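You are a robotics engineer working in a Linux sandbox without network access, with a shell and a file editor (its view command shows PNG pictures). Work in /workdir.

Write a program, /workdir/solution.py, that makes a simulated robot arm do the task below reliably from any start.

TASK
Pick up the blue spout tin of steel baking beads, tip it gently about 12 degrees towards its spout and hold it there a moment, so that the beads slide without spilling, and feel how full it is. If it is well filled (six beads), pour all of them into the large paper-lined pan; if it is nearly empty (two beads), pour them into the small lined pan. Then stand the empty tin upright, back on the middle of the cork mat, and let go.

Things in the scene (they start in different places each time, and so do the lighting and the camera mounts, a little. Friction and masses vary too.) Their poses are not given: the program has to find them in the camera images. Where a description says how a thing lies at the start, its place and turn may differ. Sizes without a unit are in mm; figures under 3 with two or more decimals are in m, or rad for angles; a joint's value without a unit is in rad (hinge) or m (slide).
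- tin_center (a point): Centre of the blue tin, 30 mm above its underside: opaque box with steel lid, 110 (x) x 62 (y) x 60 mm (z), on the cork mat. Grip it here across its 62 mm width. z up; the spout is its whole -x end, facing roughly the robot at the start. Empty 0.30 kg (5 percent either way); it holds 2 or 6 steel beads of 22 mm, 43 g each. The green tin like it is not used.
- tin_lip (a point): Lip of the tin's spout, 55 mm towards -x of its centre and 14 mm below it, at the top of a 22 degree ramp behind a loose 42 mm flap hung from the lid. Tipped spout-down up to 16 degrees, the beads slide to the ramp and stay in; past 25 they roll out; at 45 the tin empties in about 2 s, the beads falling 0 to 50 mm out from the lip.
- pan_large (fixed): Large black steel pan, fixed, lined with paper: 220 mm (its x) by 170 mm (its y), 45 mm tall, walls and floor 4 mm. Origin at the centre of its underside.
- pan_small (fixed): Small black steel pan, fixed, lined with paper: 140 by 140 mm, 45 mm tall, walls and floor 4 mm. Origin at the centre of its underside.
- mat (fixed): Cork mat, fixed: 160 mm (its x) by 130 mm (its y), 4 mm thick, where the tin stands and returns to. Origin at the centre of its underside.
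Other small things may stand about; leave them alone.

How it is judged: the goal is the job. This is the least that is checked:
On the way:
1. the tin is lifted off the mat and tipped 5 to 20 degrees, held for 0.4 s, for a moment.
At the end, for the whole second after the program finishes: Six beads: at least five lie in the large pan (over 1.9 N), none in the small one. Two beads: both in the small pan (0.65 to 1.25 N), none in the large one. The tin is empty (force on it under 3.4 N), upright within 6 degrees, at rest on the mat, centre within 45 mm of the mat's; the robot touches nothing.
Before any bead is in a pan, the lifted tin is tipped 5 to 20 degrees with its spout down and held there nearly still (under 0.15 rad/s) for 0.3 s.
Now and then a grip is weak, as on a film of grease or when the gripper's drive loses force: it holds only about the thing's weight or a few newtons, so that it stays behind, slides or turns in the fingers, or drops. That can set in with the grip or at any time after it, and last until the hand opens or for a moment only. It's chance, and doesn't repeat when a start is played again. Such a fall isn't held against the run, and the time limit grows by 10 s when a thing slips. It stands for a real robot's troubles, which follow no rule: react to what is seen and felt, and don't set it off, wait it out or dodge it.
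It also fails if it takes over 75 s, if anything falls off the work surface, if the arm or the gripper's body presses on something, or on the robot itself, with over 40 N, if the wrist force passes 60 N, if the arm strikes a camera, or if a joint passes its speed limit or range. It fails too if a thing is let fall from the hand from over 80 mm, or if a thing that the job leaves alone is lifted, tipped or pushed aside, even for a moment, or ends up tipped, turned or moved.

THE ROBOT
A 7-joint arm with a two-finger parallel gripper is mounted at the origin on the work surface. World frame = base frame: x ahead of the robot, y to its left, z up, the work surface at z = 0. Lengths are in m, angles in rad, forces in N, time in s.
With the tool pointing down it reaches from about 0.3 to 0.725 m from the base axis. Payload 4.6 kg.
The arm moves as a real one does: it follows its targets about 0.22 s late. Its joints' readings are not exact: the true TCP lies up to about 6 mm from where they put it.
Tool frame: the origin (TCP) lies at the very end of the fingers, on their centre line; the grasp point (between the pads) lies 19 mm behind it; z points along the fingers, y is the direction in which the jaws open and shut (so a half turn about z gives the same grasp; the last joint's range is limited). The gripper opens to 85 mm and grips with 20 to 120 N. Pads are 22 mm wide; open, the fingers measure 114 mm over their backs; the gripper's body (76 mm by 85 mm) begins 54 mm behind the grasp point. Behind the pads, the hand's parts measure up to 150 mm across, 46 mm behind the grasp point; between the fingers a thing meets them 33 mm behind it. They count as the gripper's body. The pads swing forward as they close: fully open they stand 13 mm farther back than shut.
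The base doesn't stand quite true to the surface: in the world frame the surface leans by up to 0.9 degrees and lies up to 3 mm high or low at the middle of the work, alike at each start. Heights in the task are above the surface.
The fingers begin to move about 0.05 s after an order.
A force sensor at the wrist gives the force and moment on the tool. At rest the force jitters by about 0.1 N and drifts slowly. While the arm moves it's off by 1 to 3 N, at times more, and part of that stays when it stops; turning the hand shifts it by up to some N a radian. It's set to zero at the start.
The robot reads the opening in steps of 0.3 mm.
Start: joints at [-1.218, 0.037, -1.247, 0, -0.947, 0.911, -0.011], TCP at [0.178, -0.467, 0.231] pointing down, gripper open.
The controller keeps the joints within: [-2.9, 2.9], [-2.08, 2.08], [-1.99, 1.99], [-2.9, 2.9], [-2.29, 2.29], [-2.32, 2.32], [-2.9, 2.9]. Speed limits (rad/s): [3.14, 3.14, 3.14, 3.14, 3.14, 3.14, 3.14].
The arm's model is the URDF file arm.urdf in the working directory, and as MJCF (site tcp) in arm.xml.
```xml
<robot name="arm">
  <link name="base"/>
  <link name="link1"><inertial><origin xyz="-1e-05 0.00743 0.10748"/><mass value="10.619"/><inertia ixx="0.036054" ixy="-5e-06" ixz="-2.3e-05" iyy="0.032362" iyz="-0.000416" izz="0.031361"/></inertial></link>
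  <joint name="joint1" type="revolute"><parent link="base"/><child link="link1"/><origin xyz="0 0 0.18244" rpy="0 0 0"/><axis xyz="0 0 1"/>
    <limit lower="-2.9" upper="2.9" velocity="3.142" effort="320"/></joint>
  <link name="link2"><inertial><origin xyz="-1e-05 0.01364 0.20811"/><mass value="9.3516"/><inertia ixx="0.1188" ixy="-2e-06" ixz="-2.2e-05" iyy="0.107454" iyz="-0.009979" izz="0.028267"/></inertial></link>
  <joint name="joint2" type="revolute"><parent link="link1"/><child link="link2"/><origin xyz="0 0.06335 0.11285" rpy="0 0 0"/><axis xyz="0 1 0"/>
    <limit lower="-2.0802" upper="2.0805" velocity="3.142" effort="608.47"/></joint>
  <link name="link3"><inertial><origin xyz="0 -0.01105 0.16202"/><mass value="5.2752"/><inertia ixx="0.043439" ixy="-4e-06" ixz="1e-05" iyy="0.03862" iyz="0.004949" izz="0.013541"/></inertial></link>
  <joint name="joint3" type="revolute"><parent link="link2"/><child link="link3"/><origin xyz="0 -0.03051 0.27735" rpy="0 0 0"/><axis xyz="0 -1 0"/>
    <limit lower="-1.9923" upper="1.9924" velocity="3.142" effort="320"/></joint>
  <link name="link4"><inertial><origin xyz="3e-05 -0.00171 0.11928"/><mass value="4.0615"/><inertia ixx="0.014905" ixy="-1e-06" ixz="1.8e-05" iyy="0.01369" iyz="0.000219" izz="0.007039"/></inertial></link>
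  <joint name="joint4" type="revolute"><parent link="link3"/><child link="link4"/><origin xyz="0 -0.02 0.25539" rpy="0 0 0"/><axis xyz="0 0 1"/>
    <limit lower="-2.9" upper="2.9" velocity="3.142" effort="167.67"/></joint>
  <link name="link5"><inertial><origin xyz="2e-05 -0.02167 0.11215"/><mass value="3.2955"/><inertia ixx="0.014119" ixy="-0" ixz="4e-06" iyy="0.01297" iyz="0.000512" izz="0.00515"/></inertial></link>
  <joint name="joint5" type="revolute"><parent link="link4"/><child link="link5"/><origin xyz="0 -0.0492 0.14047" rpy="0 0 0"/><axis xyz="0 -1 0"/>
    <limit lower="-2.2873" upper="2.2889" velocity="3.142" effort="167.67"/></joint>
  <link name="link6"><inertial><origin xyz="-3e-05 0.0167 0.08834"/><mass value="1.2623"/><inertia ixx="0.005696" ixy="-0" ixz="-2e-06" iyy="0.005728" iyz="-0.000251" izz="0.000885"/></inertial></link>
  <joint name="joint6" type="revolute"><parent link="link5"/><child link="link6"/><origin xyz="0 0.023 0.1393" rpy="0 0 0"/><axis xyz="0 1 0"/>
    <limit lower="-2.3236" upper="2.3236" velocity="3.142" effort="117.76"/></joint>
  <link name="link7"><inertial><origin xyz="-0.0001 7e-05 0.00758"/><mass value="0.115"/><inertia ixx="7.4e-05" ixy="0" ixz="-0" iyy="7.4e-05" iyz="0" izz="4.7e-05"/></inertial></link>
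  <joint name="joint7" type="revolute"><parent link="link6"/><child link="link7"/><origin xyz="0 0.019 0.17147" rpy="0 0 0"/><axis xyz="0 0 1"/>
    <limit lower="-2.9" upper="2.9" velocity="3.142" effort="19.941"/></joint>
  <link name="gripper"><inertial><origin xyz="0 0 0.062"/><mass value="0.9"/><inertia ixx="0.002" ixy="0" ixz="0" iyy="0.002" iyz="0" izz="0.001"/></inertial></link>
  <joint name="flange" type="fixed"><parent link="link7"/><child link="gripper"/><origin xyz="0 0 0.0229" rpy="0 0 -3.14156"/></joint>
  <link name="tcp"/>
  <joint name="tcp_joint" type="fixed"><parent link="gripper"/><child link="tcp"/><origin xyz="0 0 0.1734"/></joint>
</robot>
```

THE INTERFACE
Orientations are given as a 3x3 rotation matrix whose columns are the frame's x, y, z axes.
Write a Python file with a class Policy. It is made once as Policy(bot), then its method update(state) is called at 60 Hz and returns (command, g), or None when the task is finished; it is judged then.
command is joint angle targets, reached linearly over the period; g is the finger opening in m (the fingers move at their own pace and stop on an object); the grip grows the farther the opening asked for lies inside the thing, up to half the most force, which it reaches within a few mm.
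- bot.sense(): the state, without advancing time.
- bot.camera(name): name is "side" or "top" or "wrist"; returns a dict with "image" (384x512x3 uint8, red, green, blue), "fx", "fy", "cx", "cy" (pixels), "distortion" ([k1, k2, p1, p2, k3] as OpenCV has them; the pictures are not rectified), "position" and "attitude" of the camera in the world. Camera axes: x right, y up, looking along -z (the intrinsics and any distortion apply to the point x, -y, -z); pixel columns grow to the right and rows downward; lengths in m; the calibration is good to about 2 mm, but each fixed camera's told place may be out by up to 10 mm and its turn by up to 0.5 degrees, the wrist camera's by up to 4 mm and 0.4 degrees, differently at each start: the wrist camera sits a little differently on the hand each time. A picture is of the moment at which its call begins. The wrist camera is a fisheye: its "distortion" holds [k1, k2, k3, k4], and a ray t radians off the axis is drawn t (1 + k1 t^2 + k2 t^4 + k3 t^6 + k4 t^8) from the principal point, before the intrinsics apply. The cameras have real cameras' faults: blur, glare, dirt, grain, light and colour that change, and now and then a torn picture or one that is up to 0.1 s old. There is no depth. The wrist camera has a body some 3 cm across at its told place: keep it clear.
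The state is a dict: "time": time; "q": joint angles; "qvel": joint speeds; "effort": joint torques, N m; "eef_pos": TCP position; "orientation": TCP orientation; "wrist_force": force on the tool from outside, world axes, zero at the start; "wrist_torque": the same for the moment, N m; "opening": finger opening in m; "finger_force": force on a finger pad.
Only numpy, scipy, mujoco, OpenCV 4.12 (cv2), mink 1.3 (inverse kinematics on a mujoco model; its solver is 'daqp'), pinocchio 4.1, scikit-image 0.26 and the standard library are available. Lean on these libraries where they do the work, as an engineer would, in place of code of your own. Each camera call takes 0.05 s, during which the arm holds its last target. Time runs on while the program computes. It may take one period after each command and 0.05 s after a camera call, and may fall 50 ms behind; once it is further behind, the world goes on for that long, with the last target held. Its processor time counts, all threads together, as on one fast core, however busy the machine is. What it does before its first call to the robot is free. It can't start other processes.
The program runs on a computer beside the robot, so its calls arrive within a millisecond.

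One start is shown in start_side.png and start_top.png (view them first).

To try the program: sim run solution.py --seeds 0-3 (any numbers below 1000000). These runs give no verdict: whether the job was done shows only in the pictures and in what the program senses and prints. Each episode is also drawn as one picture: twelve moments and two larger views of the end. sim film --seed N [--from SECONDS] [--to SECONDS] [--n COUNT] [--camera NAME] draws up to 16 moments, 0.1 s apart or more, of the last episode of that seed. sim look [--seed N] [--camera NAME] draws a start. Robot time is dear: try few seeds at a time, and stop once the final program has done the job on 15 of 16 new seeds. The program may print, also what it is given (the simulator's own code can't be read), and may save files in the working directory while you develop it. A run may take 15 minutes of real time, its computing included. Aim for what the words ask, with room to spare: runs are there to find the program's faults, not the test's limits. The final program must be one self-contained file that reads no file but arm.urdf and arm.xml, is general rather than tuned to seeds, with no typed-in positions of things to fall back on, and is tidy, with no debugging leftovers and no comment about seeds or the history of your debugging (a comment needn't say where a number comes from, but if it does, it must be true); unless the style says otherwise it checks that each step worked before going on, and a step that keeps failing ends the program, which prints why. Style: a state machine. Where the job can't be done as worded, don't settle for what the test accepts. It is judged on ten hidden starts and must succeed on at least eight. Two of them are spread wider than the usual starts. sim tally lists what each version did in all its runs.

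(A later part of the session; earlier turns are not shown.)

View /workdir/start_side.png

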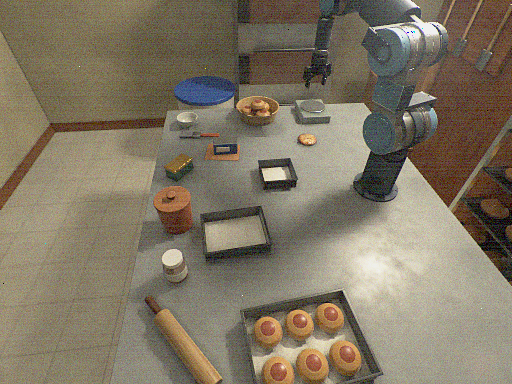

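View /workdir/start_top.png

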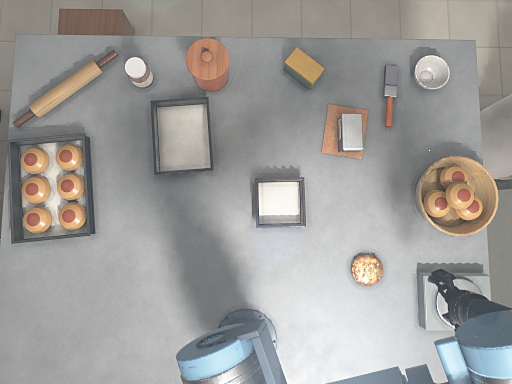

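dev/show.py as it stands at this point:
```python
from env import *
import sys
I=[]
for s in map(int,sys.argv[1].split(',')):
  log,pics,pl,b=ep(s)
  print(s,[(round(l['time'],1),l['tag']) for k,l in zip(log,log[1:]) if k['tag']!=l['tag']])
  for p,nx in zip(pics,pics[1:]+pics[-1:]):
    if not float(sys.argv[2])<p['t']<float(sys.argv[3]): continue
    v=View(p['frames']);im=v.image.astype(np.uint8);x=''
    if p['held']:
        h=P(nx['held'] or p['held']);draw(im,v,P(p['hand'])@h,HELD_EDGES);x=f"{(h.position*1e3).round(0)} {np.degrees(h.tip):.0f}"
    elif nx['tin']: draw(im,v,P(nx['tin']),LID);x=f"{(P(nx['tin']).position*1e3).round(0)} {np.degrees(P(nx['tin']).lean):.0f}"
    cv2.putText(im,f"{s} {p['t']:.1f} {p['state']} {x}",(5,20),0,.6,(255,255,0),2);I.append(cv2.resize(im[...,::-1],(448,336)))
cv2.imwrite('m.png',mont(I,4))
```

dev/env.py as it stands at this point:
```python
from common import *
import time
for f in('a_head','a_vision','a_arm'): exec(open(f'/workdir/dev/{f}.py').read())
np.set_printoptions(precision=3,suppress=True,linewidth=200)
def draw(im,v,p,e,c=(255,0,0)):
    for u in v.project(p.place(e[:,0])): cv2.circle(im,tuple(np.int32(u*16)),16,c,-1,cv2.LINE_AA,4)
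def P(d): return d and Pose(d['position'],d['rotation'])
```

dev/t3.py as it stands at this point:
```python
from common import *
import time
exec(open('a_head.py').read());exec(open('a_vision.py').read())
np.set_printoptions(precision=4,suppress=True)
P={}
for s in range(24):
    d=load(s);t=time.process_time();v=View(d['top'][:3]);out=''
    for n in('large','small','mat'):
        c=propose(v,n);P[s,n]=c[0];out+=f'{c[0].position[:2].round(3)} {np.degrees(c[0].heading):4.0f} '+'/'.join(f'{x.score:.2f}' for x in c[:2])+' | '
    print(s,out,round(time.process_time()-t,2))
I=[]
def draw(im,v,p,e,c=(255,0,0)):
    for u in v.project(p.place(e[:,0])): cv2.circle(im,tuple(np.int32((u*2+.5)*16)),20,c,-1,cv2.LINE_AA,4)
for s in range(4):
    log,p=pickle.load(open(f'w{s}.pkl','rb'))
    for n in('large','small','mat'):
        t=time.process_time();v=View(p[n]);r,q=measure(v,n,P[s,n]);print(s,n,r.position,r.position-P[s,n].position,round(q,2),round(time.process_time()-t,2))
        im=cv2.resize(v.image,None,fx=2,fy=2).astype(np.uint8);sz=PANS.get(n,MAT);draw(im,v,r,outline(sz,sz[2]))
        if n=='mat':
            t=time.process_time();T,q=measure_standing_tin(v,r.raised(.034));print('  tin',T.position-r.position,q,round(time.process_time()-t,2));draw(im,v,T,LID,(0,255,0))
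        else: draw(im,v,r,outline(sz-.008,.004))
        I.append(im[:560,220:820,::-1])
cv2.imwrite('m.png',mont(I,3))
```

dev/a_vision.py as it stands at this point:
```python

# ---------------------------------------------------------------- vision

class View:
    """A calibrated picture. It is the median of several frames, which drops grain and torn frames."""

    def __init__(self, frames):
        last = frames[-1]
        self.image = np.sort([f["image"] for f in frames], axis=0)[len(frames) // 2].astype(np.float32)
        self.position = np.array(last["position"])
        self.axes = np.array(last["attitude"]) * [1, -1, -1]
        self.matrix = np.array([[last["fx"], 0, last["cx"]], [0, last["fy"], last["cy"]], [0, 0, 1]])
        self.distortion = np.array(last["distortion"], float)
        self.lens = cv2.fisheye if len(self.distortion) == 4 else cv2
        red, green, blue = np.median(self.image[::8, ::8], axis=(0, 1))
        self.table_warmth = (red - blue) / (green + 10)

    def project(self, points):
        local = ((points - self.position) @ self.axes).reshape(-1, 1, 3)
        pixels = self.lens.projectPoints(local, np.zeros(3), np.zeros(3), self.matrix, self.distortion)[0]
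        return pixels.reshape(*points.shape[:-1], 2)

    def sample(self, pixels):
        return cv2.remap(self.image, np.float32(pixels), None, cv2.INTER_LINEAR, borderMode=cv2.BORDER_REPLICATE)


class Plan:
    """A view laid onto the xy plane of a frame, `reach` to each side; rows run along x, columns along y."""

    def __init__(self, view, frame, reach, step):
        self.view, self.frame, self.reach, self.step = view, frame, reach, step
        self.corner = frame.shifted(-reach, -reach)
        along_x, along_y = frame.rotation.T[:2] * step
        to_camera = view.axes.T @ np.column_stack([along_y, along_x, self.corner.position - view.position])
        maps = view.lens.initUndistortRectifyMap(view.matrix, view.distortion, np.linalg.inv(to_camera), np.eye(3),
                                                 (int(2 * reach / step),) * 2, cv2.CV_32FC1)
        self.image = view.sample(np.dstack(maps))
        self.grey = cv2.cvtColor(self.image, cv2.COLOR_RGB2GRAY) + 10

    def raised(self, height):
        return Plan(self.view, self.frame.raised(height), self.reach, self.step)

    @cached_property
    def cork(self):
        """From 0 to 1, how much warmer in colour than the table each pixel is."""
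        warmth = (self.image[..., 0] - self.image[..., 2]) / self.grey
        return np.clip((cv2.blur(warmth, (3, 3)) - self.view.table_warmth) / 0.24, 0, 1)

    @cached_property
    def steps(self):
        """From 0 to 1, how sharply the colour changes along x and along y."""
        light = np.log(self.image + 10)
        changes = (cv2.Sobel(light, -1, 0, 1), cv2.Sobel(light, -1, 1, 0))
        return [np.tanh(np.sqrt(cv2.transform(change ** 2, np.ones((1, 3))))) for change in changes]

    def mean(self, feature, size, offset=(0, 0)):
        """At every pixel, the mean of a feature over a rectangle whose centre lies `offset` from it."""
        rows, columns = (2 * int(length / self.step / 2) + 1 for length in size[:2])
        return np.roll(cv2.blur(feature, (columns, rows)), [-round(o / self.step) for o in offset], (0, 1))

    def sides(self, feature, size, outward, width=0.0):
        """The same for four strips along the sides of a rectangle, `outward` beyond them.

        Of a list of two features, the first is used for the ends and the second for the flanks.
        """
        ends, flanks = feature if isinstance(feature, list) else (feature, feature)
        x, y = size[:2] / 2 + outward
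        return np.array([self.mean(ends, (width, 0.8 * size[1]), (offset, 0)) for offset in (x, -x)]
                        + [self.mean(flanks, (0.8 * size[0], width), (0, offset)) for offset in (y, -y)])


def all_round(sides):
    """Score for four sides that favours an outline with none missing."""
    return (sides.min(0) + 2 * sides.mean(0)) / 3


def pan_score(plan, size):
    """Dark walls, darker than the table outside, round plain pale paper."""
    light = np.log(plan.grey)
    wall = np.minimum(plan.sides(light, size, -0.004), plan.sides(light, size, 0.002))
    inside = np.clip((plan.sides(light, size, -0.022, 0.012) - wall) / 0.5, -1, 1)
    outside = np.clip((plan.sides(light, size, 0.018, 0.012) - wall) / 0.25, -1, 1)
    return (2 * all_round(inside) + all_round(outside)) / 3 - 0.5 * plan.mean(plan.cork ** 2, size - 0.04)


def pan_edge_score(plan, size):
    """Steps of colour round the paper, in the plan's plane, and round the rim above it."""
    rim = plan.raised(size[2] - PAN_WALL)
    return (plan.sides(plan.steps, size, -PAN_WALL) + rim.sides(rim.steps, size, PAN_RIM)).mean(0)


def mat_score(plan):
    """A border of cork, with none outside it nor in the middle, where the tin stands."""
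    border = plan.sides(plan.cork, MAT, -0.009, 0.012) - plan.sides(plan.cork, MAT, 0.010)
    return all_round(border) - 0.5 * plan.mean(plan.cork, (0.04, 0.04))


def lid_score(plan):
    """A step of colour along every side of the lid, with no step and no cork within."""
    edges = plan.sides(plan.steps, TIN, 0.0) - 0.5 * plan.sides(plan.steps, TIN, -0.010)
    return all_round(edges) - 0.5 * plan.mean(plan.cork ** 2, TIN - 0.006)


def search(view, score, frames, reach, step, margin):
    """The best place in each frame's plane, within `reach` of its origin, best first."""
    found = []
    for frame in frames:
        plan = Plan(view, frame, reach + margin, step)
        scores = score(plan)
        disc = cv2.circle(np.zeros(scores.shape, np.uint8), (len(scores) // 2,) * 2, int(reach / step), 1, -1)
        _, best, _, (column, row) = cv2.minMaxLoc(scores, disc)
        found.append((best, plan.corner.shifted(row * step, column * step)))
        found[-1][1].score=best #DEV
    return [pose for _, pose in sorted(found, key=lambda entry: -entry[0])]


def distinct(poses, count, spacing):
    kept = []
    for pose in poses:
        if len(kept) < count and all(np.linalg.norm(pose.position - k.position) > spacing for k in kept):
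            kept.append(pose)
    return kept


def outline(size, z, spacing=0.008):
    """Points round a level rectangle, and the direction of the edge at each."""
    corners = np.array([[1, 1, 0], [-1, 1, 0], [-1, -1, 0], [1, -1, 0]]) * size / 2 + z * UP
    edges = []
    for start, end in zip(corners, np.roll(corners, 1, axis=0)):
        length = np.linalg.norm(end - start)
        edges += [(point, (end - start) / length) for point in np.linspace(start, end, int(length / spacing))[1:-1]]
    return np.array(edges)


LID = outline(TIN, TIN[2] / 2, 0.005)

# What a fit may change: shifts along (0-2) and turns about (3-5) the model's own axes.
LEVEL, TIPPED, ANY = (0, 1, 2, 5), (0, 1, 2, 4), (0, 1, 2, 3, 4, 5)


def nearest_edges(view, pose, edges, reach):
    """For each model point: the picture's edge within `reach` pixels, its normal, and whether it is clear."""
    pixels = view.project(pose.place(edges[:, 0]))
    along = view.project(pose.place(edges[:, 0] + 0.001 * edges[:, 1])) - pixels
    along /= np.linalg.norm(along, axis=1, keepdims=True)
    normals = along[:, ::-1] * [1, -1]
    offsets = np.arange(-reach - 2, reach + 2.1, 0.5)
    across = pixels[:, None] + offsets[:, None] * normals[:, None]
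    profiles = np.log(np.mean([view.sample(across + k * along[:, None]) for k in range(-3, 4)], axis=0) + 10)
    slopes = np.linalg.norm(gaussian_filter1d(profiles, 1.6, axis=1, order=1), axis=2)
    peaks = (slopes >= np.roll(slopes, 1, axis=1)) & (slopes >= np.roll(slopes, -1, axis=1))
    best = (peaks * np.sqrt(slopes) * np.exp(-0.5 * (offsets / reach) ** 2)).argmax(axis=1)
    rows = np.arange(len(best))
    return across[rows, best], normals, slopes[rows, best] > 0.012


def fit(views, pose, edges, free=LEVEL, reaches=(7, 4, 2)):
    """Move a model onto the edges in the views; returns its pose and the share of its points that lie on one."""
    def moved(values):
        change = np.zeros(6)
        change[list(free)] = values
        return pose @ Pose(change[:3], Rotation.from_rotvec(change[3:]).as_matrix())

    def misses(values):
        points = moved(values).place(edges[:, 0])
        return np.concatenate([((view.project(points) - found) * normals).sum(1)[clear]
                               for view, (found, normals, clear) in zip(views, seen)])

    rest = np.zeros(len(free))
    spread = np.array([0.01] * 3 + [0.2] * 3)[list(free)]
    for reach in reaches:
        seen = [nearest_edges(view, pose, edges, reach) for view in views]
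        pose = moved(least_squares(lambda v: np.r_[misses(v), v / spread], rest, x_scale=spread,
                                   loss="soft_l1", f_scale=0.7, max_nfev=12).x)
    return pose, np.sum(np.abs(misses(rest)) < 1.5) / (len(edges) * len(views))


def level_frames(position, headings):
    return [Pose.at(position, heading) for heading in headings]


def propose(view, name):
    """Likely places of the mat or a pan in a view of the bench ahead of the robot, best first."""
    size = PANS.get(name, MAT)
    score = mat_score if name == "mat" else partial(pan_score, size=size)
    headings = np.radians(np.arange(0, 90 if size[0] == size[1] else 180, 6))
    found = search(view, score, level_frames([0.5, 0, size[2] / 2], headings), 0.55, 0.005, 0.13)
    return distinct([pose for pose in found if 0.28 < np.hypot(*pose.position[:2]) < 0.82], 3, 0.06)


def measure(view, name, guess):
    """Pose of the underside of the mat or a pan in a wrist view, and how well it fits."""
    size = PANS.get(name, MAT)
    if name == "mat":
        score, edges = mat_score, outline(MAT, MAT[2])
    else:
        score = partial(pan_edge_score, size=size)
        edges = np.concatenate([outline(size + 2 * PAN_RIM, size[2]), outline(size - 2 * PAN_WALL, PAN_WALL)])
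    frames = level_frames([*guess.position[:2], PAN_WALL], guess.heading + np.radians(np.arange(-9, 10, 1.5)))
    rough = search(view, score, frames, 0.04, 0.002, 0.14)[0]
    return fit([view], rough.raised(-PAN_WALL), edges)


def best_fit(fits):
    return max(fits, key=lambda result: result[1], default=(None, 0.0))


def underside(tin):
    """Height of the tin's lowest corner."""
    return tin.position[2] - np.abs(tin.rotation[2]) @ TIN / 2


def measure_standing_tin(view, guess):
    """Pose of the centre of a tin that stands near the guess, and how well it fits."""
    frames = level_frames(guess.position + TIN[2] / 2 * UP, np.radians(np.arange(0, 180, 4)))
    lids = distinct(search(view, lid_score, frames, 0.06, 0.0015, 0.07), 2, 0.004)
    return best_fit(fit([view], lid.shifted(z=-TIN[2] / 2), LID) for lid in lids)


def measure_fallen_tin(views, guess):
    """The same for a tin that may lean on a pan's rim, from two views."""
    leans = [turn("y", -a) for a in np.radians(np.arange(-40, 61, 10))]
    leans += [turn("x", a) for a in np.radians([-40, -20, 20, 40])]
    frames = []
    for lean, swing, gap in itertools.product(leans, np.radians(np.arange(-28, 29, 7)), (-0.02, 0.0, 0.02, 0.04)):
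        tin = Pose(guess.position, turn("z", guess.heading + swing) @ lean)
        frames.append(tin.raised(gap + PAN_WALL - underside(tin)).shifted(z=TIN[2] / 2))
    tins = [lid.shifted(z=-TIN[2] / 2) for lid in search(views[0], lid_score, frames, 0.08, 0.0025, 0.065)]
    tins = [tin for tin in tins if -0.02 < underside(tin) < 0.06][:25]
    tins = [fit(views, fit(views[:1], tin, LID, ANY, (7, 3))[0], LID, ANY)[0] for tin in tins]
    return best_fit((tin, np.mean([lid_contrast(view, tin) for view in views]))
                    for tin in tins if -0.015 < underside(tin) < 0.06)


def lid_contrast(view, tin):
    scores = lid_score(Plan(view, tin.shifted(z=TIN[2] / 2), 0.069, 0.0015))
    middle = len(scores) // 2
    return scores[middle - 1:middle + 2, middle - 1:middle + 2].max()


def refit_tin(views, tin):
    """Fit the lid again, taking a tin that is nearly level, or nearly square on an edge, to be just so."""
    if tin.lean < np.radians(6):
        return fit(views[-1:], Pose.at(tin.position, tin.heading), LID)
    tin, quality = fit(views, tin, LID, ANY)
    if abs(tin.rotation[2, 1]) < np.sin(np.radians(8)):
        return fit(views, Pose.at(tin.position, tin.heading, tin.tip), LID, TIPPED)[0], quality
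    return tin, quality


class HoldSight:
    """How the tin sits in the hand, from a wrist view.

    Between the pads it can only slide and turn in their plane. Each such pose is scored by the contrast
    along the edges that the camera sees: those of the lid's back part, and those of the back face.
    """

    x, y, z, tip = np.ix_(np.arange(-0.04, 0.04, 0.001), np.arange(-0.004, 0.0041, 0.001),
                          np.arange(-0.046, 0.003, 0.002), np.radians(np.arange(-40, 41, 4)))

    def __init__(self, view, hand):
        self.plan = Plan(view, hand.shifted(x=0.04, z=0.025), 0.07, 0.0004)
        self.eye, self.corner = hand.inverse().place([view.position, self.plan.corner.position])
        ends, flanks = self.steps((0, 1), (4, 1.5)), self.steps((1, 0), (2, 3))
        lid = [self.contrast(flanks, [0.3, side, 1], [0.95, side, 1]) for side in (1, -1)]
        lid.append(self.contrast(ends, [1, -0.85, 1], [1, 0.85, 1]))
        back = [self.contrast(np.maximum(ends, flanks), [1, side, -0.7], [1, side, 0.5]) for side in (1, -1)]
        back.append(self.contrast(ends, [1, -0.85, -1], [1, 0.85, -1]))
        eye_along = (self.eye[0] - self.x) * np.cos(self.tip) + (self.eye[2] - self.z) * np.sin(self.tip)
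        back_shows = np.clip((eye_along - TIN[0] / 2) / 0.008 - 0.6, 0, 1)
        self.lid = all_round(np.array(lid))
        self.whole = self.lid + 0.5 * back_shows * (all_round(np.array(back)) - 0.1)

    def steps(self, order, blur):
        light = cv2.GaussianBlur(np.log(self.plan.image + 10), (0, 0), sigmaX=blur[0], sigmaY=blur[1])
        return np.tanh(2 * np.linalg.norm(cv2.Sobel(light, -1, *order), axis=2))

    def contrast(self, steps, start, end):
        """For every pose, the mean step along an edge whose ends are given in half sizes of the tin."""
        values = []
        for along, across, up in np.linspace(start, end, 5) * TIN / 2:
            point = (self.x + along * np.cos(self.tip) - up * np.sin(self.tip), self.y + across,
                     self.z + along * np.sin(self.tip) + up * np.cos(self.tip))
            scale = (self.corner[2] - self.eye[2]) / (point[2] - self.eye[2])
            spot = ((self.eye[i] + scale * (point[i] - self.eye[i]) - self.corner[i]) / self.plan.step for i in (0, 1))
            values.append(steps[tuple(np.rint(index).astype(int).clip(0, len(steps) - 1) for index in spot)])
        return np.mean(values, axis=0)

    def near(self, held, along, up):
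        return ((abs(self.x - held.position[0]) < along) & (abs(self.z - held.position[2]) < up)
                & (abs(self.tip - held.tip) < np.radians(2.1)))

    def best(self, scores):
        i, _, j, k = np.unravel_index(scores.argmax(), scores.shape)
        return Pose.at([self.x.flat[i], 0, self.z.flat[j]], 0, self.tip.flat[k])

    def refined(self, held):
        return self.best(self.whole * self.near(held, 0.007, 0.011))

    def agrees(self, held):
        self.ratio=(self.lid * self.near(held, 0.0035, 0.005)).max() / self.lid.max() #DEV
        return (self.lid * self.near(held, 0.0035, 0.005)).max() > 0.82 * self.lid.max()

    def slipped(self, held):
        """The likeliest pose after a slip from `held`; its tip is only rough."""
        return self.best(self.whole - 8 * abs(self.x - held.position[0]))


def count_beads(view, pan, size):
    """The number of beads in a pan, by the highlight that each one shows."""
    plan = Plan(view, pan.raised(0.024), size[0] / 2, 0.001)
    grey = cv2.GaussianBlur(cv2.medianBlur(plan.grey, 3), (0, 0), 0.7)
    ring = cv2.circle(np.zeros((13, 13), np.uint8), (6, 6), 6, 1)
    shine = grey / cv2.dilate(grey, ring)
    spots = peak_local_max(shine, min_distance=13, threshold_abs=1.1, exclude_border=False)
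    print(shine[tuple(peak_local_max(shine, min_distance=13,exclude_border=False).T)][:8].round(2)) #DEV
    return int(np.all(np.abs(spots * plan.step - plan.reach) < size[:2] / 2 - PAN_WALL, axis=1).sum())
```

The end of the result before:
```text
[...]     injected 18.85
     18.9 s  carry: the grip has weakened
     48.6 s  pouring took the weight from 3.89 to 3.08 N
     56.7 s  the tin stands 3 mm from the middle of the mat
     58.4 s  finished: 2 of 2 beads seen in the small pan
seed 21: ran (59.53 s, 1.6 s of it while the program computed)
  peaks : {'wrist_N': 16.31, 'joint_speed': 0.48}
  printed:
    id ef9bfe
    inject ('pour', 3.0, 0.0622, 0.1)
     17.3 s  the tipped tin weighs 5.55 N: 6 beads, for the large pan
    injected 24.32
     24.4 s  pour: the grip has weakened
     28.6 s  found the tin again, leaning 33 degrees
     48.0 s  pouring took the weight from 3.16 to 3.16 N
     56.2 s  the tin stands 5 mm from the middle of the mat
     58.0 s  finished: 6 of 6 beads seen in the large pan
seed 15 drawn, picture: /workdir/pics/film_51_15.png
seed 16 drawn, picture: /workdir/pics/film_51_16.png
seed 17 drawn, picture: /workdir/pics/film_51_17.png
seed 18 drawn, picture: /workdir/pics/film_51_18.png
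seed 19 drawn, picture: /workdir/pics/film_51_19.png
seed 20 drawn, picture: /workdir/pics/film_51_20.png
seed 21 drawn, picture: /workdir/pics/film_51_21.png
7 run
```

```bash
cd /workdir; sim film --seed 15 --from 22 --to 28.8 --n 12 --camera wrist; cd dev; python show.py 19 0 14; mv m.png m2.png; python show.py 20 16 30; python - <<'E'
from env import *
cv2.imwrite('m.png',np.vstack([cv2.imread('m2.png'),cv2.imread('m.png')]))
log,pics,pl,b=ep(17)
for t in(21,24.5,26.7,31.8,33.5): print(t,[l['cmd'] for l in log if l['time']>t][0])
for s in [8,9,10,11,12,13,14,16,17,18,19,20,21]:
    log,pics,pl,b=ep(s);v=View(pics[0]['frames']);G={n:propose(v,n)[0] for n in pl};o=''
    for p in pics:
        if p['by']=='find':
            n=min(G,key=lambda n:np.linalg.norm(G[n].position-p['hand']['position']));r,q=measure(View(p['frames']),n,G[n]);o+=f' {n} {q:.2f} {((r.position-G[n].position*[1,1,0])*1e3).round()} {np.degrees(wrap(r.heading-G[n].heading)):.0f}'
    print(s,o)
E
```

View /workdir/dev/m.png

```bash
cd /workdir; cp $(ls -t pics/part_*_15.png | head -1) dev/m2.png
```

View /workdir/dev/m2.png

```text
picture: /workdir/pics/part_1_15.png
19 [(0.5, 'find_pans'), (8.1, 'survey'), (8.6, 'find_pans'), (10.8, 'find_tin'), (13.0, 'aim'), (14.2, 'grasp'), (18.6, 'lift'), (20.6, 'feel'), (24.2, 'carry'), (28.9, 'pour'), (38.0, 'bring_back'), (38.8, 'recover'), (39.4, 'let_go'), (40.6, 'find_fallen_tin'), (42.7, 'aim'), (45.3, 'grasp'), (49.6, 'lift'), (51.8, 'bring_back'), (54.1, 'set_down'), (56.1, 'let_go'), (57.4, 'check_tin'), (58.4, 'check_pan')]
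20 [(0.5, 'find_pans'), (3.9, 'find_tin'), (5.6, 'aim'), (6.8, 'grasp'), (11.1, 'lift'), (13.2, 'feel'), (16.8, 'carry'), (18.9, 'recover'), (19.6, 'bring_back'), (22.7, 'set_down'), (26.9, 'let_go'), (28.1, 'check_tin'), (29.1, 'aim'), (30.3, 'grasp'), (34.6, 'lift'), (36.7, 'carry'), (39.5, 'pour'), (48.6, 'bring_back'), (50.5, 'set_down'), (54.5, 'let_go'), (55.7, 'check_tin'), (56.7, 'check_pan')]
Traceback (most recent call last):
  File "/workdir/dev/show.py", line 11, in <module>
    h=P(nx['held'] or p['held']);draw(im,v,P(p['hand'])@h,HELD_EDGES);x=f"{(h.position*1e3).round(0)} {np.degrees(h.tip):.0f}"
                                                          ^^^^^^^^^^
NameError: name 'HELD_EDGES' is not defined
[ WARN:0@0.299] global loadsave.cpp:275 findDecoder imread_('m.png'): can't open/read file: check file path/integrity
Traceback (most recent call last):
  File "<stdin>", line 2, in <module>
ValueError: all the input arrays must have same number of dimensions, but the array at index 0 has 3 dimension(s) and the array at index 1 has 2 dimension(s)
```

```text
The path /workdir/dev/m.png does not exist. Please provide a valid path.
```

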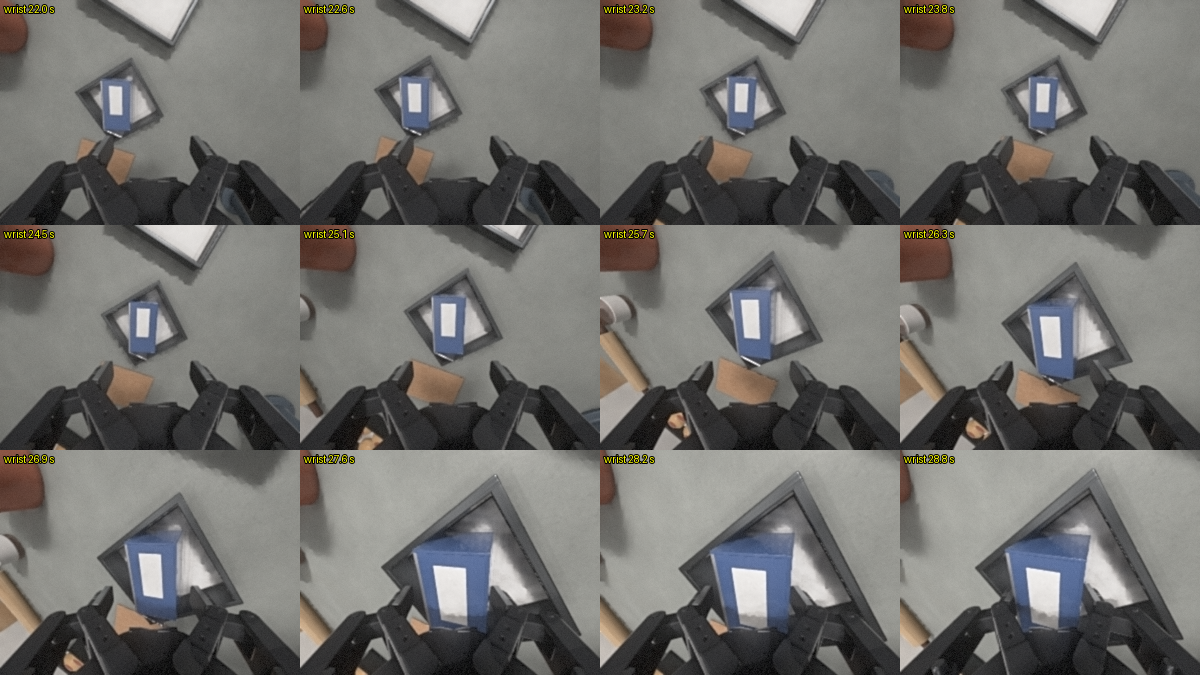

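```bash
cd /workdir/dev; sed -i 's/HELD_EDGES/LID/' show.py; python show.py 19 0 14 >/dev/null; mv m.png m2.png; python show.py 20 16 30 >/dev/null; python - <<'E'
from env import *
cv2.imwrite('m.png',np.vstack([cv2.imread('m2.png'),cv2.imread('m.png')]))
log,pics,pl,b=ep(17)
for t in(21,24.5,26.7,31.8,33.5): print(t,[l['cmd'] for l in log if l['time']>t][0])
E
cat > t6.py <<'E'
from env import *
import sys
for s in eval(sys.argv[1]):
    log,pics,pl,b=ep(s);v=View(pics[0]['frames']);G={n:propose(v,n)[0] for n in pl};o=''
    for p in pics:
        if p['by']=='find':
            n=min(G,key=lambda n:np.linalg.norm(G[n].position-p['hand']['position']));r,q=measure(View(p['frames']),n,G[n]);o+=f' | {n} {q:.2f} {((r.position-G[n].position*[1,1,0])*1e3).round()} {np.degrees(wrap(r.heading-G[n].heading)):.0f}'
            o+=' w%.2f'%max(measure(View(p['frames']),m,G[n])[1] for m in G if m!=n)
    print(s,o)
E
python t6.py "[8,9,10,11,12,13,14,16,17,18,19,20,21]"
```

View /workdir/dev/m.png

```text
21 [-0.61   0.58  -0.983  0.064 -0.574  1.031  1.173]
24.5 [-0.405  0.453 -1.076 -0.277 -0.635  0.922  1.372]
26.7 [-0.513  0.59  -0.775  0.    -0.479  1.297  1.269]
31.8 [-0.483  0.788 -0.554  0.    -0.316  1.484  1.299]
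33.5 [-0.319  0.447 -1.063 -0.275 -0.642  0.958  1.454]
8  | large 0.99 [-0.  8. -1.] 1 w0.65 | small 0.90 [-7.  9. -2.] -1 w0.75 | mat 0.88 [-3.  2.  3.] -1 w0.47
9  | large 0.95 [-12.  -4.   1.] 1 w0.55 | small 0.91 [-8.  1. -1.] -2 w0.39 | mat 0.98 [-10.  -4.   2.] 0 w0.53
10  | small 0.97 [-4.  4. -5.] 1 w0.98 | large 0.97 [-13.   9.  -0.] -4 w0.51 | mat 0.84 [-2.  3.  0.] 3 w0.40
11  | large 0.95 [ 3.  4. -3.] 2 w0.58 | small 0.97 [-3. -4. -3.] 1 w0.92 | mat 0.94 [10. -4.  7.] 2 w0.51
12  | large 1.00 [-3. -8.  5.] -1 w0.73 | small 0.99 [-1. -5.  5.] 2 w0.95 | mat 0.88 [ 4. -4.  3.] -1 w0.52
13  | large 1.00 [-10.   1.   4.] 0 w0.68 | small 0.97 [-13.  -1.   4.] 2 w0.98 | mat 0.89 [-10.  -6.   6.] 3 w0.40
14  | small 0.93 [ 7. -6. -2.] 1 w0.52 | large 0.99 [ 4. -7.  5.] 0 w0.70 | mat 0.94 [-5. -5. -1.] -1 w0.44
16  | large 0.99 [-2.  6.  3.] -0 w0.55 | small 0.97 [-3.  5.  4.] -1 w0.81 | mat 0.98 [ 0. 12.  4.] 3 w0.47
17  | large 0.93 [ 15. -13.   1.] -2 w0.54 | small 0.98 [ 7. -2.  2.] 7 w0.73 | mat 0.97 [ 12. -10.   4.] -3 w0.51
18  | large 0.94 [ -9. -10.   0.] 2 w0.84 | small 0.98 [-8.  0.  0.] 1 w0.69 | mat 0.98 [-10.  -7.   6.] 4 w0.56
19  | small 0.99 [ -7. -12.  -3.] -3 w0.98 | large 0.52 [-13.  -6.  -3.] 1 w0.77 | small 0.96 [ -6. -12.  -1.] -4 w0.70 | mat 0.70 [-8. -7.  1.] -1 w0.39 | large 0.93 [-10.  -6.   3.] 1 w0.78 | mat 0.94 [-10.  -7.  -0.] -1 w0.38
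20  | large 0.96 [-2.  6.  0.] 2 w0.60 | small 0.90 [-7. 12. -2.] 6 w0.97 | mat 0.84 [1. 9. 7.] -3 w0.45
21  | small 0.82 [  0. -13.   1.] 6 w0.94 | large 0.99 [-6. -6.  4.] 3 w0.54 | mat 0.88 [-11. -15.   3.] 3 w0.43
```

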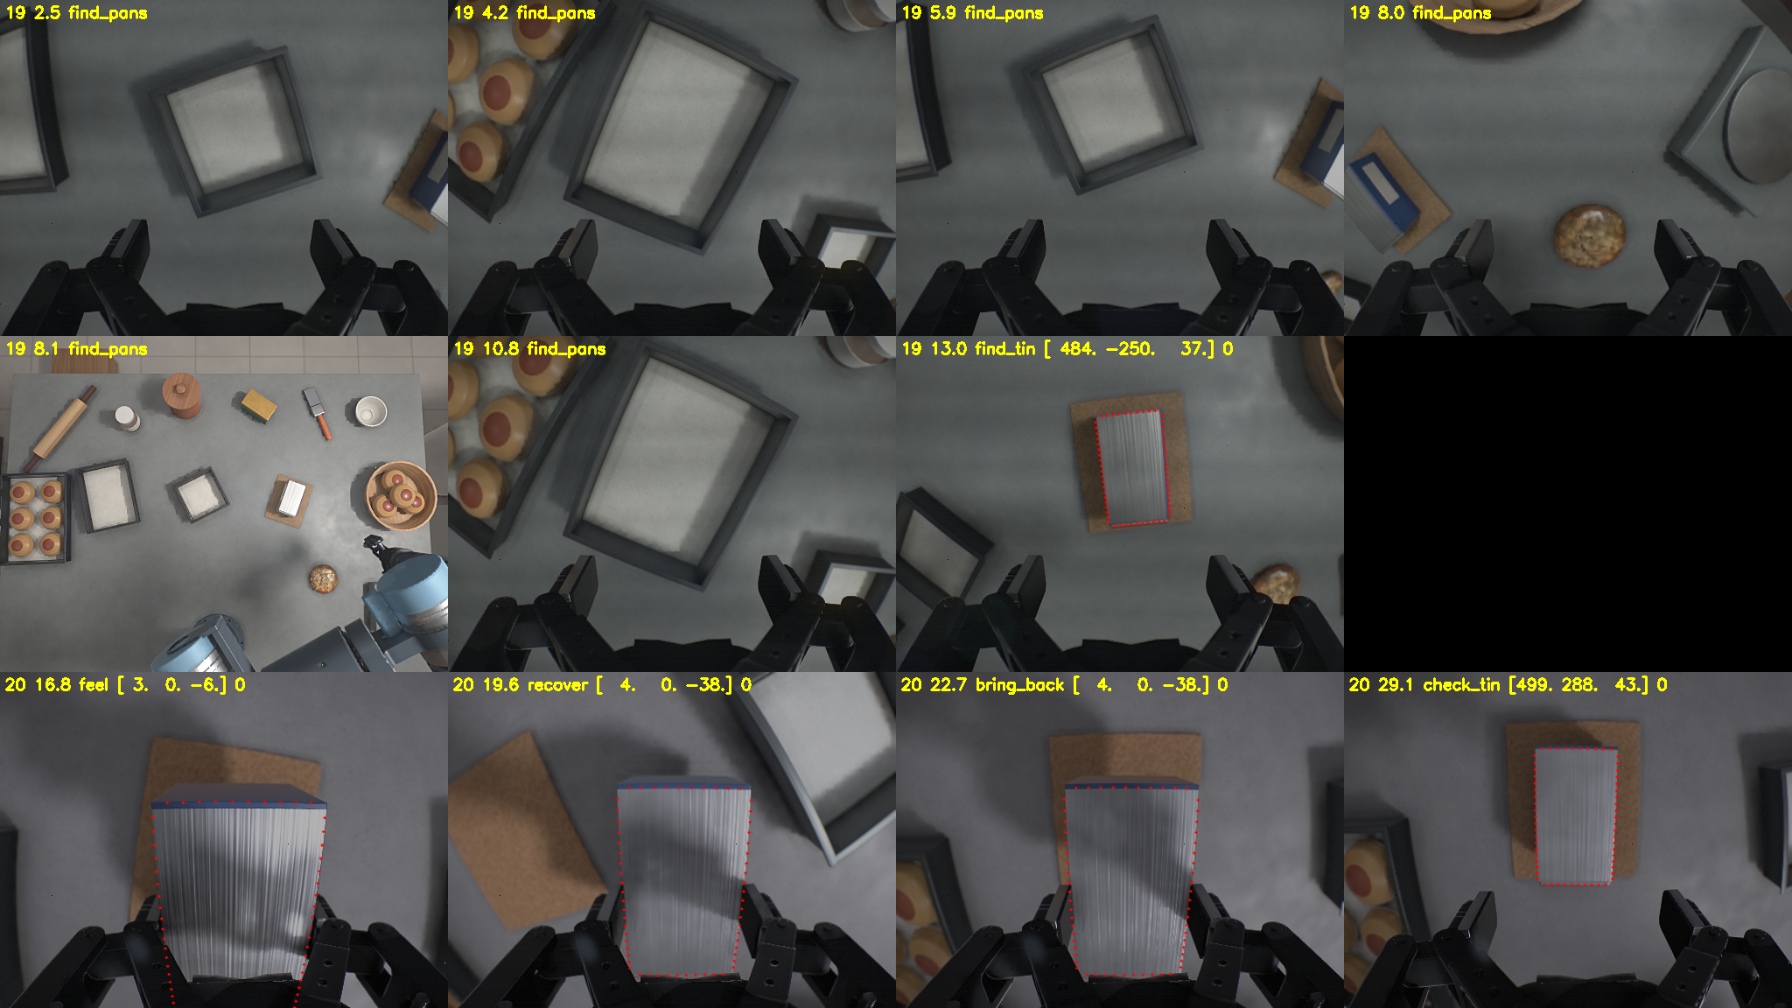

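```bash
cd /workdir/dev; cat > ed.py <<'E'
def rep(s,a,b):
    assert a in s,a
    return s.replace(a,b)
def cut(s,a,b,new):
    i=s.index(a);j=s.index(b,i);return s[:i]+new+s[j:]
E
python - <<'E'
from ed import *
s=open('a_vision.py').read()
s=cut(s,"def lid_contrast","def refit_tin",'''def lid_likeness(view, tin):
    return score_at(view, lid_score, tin.shifted(z=TIN[2] / 2), 0.0015, 0.066)


def shows_blue(view, tin):
    """Whether what was taken for the lid is one of the tin's blue sides."""
    border = outline(TIN - 0.016, TIN[2] / 2)[None, :, 0]
    red, green, blue = np.median(view.sample(view.project(tin.place(border))), axis=(0, 1))
    global DBG;DBG=(red - blue) / (green + 10) - view.table_warmth #DEV
    return (red - blue) / (green + 10) < view.table_warmth - 0.35


''')
s=s.replace("lid_contrast","lid_likeness")
s=rep(s,"def distinct(",'''def score_at(view, score, frame, step, margin):
    """The best score within a step of the frame's origin."""
    scores = score(Plan(view, frame, margin + 2 * step, step))
    middle = len(scores) // 2
    return scores[middle - 1:middle + 2, middle - 1:middle + 2].max()


def distinct(''')
s=cut(s,"def measure(view","def best_fit",'''def measure(view, name, guess):
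    """Pose of the underside of the mat or a pan in a wrist view, and how much it looks like that thing."""
    size = PANS.get(name, MAT)
    if name == "mat":
        score, edges = mat_score, outline(MAT, MAT[2])
    else:
        score = partial(pan_edge_score, size=size)
        edges = np.concatenate([outline(size + 2 * PAN_RIM, size[2]), outline(size - 2 * PAN_WALL, PAN_WALL)])
    frames = level_frames([*guess.position[:2], PAN_WALL], guess.heading + np.radians(np.arange(-12, 13, 1.5)))
    rough = search(view, score, frames, 0.04, 0.002, 0.14)[0].raised(-PAN_WALL)
    fits = [fit([view], rough.raised(height), edges) for height in (0, -0.006, 0.006)]
    pose = best_fit(result for result in fits if result[0].gap(rough)[0] < 0.02)[0] or rough
    return pose, score_at(view, likeness_score(name), pose.raised(size[2] / 2), 0.004, 0.14)


''')
s=rep(s,'''    score = mat_score if name == "mat" else partial(pan_score, size=size)
''','')
s=rep(s,"found = search(view, score, level","found = search(view, likeness_score(name), level")
s=rep(s,"def lid_score",'''def likeness_score(name):
    return mat_score if name == "mat" else partial(pan_score, size=PANS[name])


def lid_score''')
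s=rep(s,'''    return best_fit((tin, np.mean(''','''    global ALL;ALL=sorted([(np.mean([lid_likeness(view, tin) for view in views]),i,tin) for i,tin in enumerate(tins)],key=lambda r:-r[0]) #DEV
    return best_fit((tin, np.mean(''')
open('a_vision.py','w').write(s)
E
python t6.py "[8,9,10,11,12,13,14,16,17,18,19,20,21]"
mkdir -p fallen; for s in 16 17 18 19 21; do cp e$s.pkl fallen/a$s.pkl; done
cat > t7.py <<'E'
from env import *
import env,glob
I=[]
for f in sorted(glob.glob('fallen/*.pkl')):
    log,pics,pl,b=pickle.load(open(f,'rb'));K=[i for i,p in enumerate(pics) if p['by']=='find_fallen_tin'][::2]
    for i in K:
        V=[View(p['frames']) for p in pics[i:i+2]];t=time.process_time();T,c=measure_fallen_tin(V,P(pics[i]['tin']));t=time.process_time()-t
        D=lambda T:f"{(T.position*1e3).round()} h{np.degrees(T.heading):.0f} t{np.degrees(T.tip):.0f} r{np.degrees(np.arcsin(T.rotation[2,1])):.0f} u{underside(T)*1e3:.0f}"
        shows_blue(V[0],T);print(f,D(T),round(c,2),round(t,1),'blue',round(env.DBG,2),'| other',[(round(float(a),2),i) for a,i,x in env.ALL if x.gap(T)[0]>.012][:2],'n',sum(x.gap(T)[0]<.012 for a,i,x in env.ALL))
        ims=[(V[0],T),(V[1],T),(V[1],T)]
        if i+2<len(pics) and pics[i+2]['by']=='aim':
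            v=View(pics[i+2]['frames']);T2,q=refit_tin(V+[v],T);print('     ',D(T2),round(q,2),round(lid_likeness(v,T2),2),'open',[round(l['opening']*1e3,1) for l in log if l['time']>pics[i+2]['t'] and l['tag']=='lift'][:120:100]);ims[2]=(v,T2)
        for v,x in ims: im=v.image.astype(np.uint8);draw(im,v,x,LID);I.append(im[:300,110:410,::-1])
cv2.imwrite('m.png',mont(I,6))
E
python t7.py
```

View /workdir/dev/m.png

```text
8  | large 0.90 [-0.  8. -1.] 1 w0.18 | small 0.96 [-7.  9. -2.] -1 w0.05 | mat 0.65 [-3.  2.  3.] -1 w0.05
9  | large 0.88 [-12.  -4.   1.] 1 w0.20 | small 0.81 [-8.  1. -1.] -2 w0.24 | mat 0.72 [-10.  -4.   2.] 0 w0.22
10  | small 0.95 [-4.  4. -5.] 1 w0.10 | large 0.94 [-12.   9.  -0.] -4 w0.11 | mat 0.66 [-2.  3.  0.] 3 w0.02
11  | large 0.98 [ 2.  4. -3.] 2 w0.08 | small 0.93 [-3. -4. -4.] 1 w0.37 | mat 0.57 [ 9. -4.  7.] 2 w0.04
12  | large 0.94 [-3. -8.  5.] -1 w0.17 | small 0.99 [-1. -5.  5.] 2 w0.30 | mat 0.67 [ 4. -4.  3.] -1 w0.15
13  | large 0.93 [-10.   1.   4.] 0 w0.27 | small 1.00 [-13.  -1.   4.] 2 w0.15 | mat 0.66 [-10.  -6.   6.] 3 w0.14
14  | small 0.90 [ 8. -6.  0.] 1 w0.31 | large 0.96 [ 4. -7.  5.] 0 w0.19 | mat 0.65 [-5. -5. -1.] -1 w0.15
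16  | large 0.85 [-2.  6.  3.] -0 w0.07 | small 0.95 [-3.  5.  4.] -1 w0.44 | mat 0.60 [ 0. 12.  4.] 4 w0.25
17  | large 1.00 [ 15. -13.   1.] -2 w0.10 | small 1.00 [ 7. -2.  2.] 7 w0.37 | mat 0.66 [ 12. -10.   4.] -3 w0.01
18  | large 0.68 [ -9. -10.   0.] 2 w0.05 | small 0.79 [-8.  0.  0.] 1 w0.11 | mat 0.64 [-10.  -7.   6.] 4 w0.16
19  | small 0.89 [ -7. -12.  -3.] -3 w0.33 | large 0.87 [-9. -6.  4.] 1 w0.01 | small 0.84 [ -6. -12.  -1.] -4 w0.31 | mat 0.42 [-8. -9. -2.] -1 w0.06 | large 0.87 [-10.  -6.   4.] 1 w0.00 | mat 0.72 [-10.  -7.   0.] -1 w-0.02
20  | large 0.89 [-2.  6.  0.] 2 w0.08 | small 0.88 [-6. 11. -1.] 6 w0.21 | mat 0.65 [1. 9. 8.] -3 w-0.11
21  | small 0.96 [  1. -12.   3.] 6 w0.20 | large 0.97 [-6. -6.  4.] 3 w0.20 | mat 0.64 [-11. -15.   3.] 3 w-0.09
fallen/a16.pkl [ 534. -277.   35.] h22 t-2 r-0 u3 0.9 1.3 blue -0.06 | other [] n 25
      [ 535. -276.   35.] h23 t0 r0 u5 1.0 0.8 open [61.5, 61.5]
fallen/a17.pkl [ 600. -377.   87.] h-102 t5 r-17 u45 0.6 1.1 blue 0.03 | other [(0.55, 7), (0.54, 14)] n 3
fallen/a17.pkl [ 548. -365.   57.] h-102 t19 r0 u11 0.86 1.2 blue -0.05 | other [(0.66, 6), (0.66, 7)] n 4
      [ 548. -365.   57.] h-102 t19 r0 u11 0.96 0.63 open [61.5, 61.2]
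fallen/a18.pkl [ 553. -139.   41.] h54 t-2 r-3 u8 0.93 1.3 blue 0.02 | other [(0.71, 20), (0.69, 24)] n 20
      [ 553. -138.   41.] h54 t0 r0 u11 1.0 0.8 open [61.5, 61.5]
fallen/a19.pkl [481. 247.  58.] h91 t35 r-1 u1 0.79 1.2 blue 0.02 | other [(0.66, 9), (0.66, 13)] n 5
      [481. 247.  58.] h92 t35 r0 u2 0.77 0.83 open [61.5, 61.5]
fallen/a21.pkl [619.  67.  63.] h-75 t33 r-1 u8 0.87 1.2 blue -0.01 | other [(0.68, 3), (0.68, 16)] n 12
      [619.  67.  63.] h-75 t32 r0 u8 0.98 0.81 open [61.5, 61.5]
```

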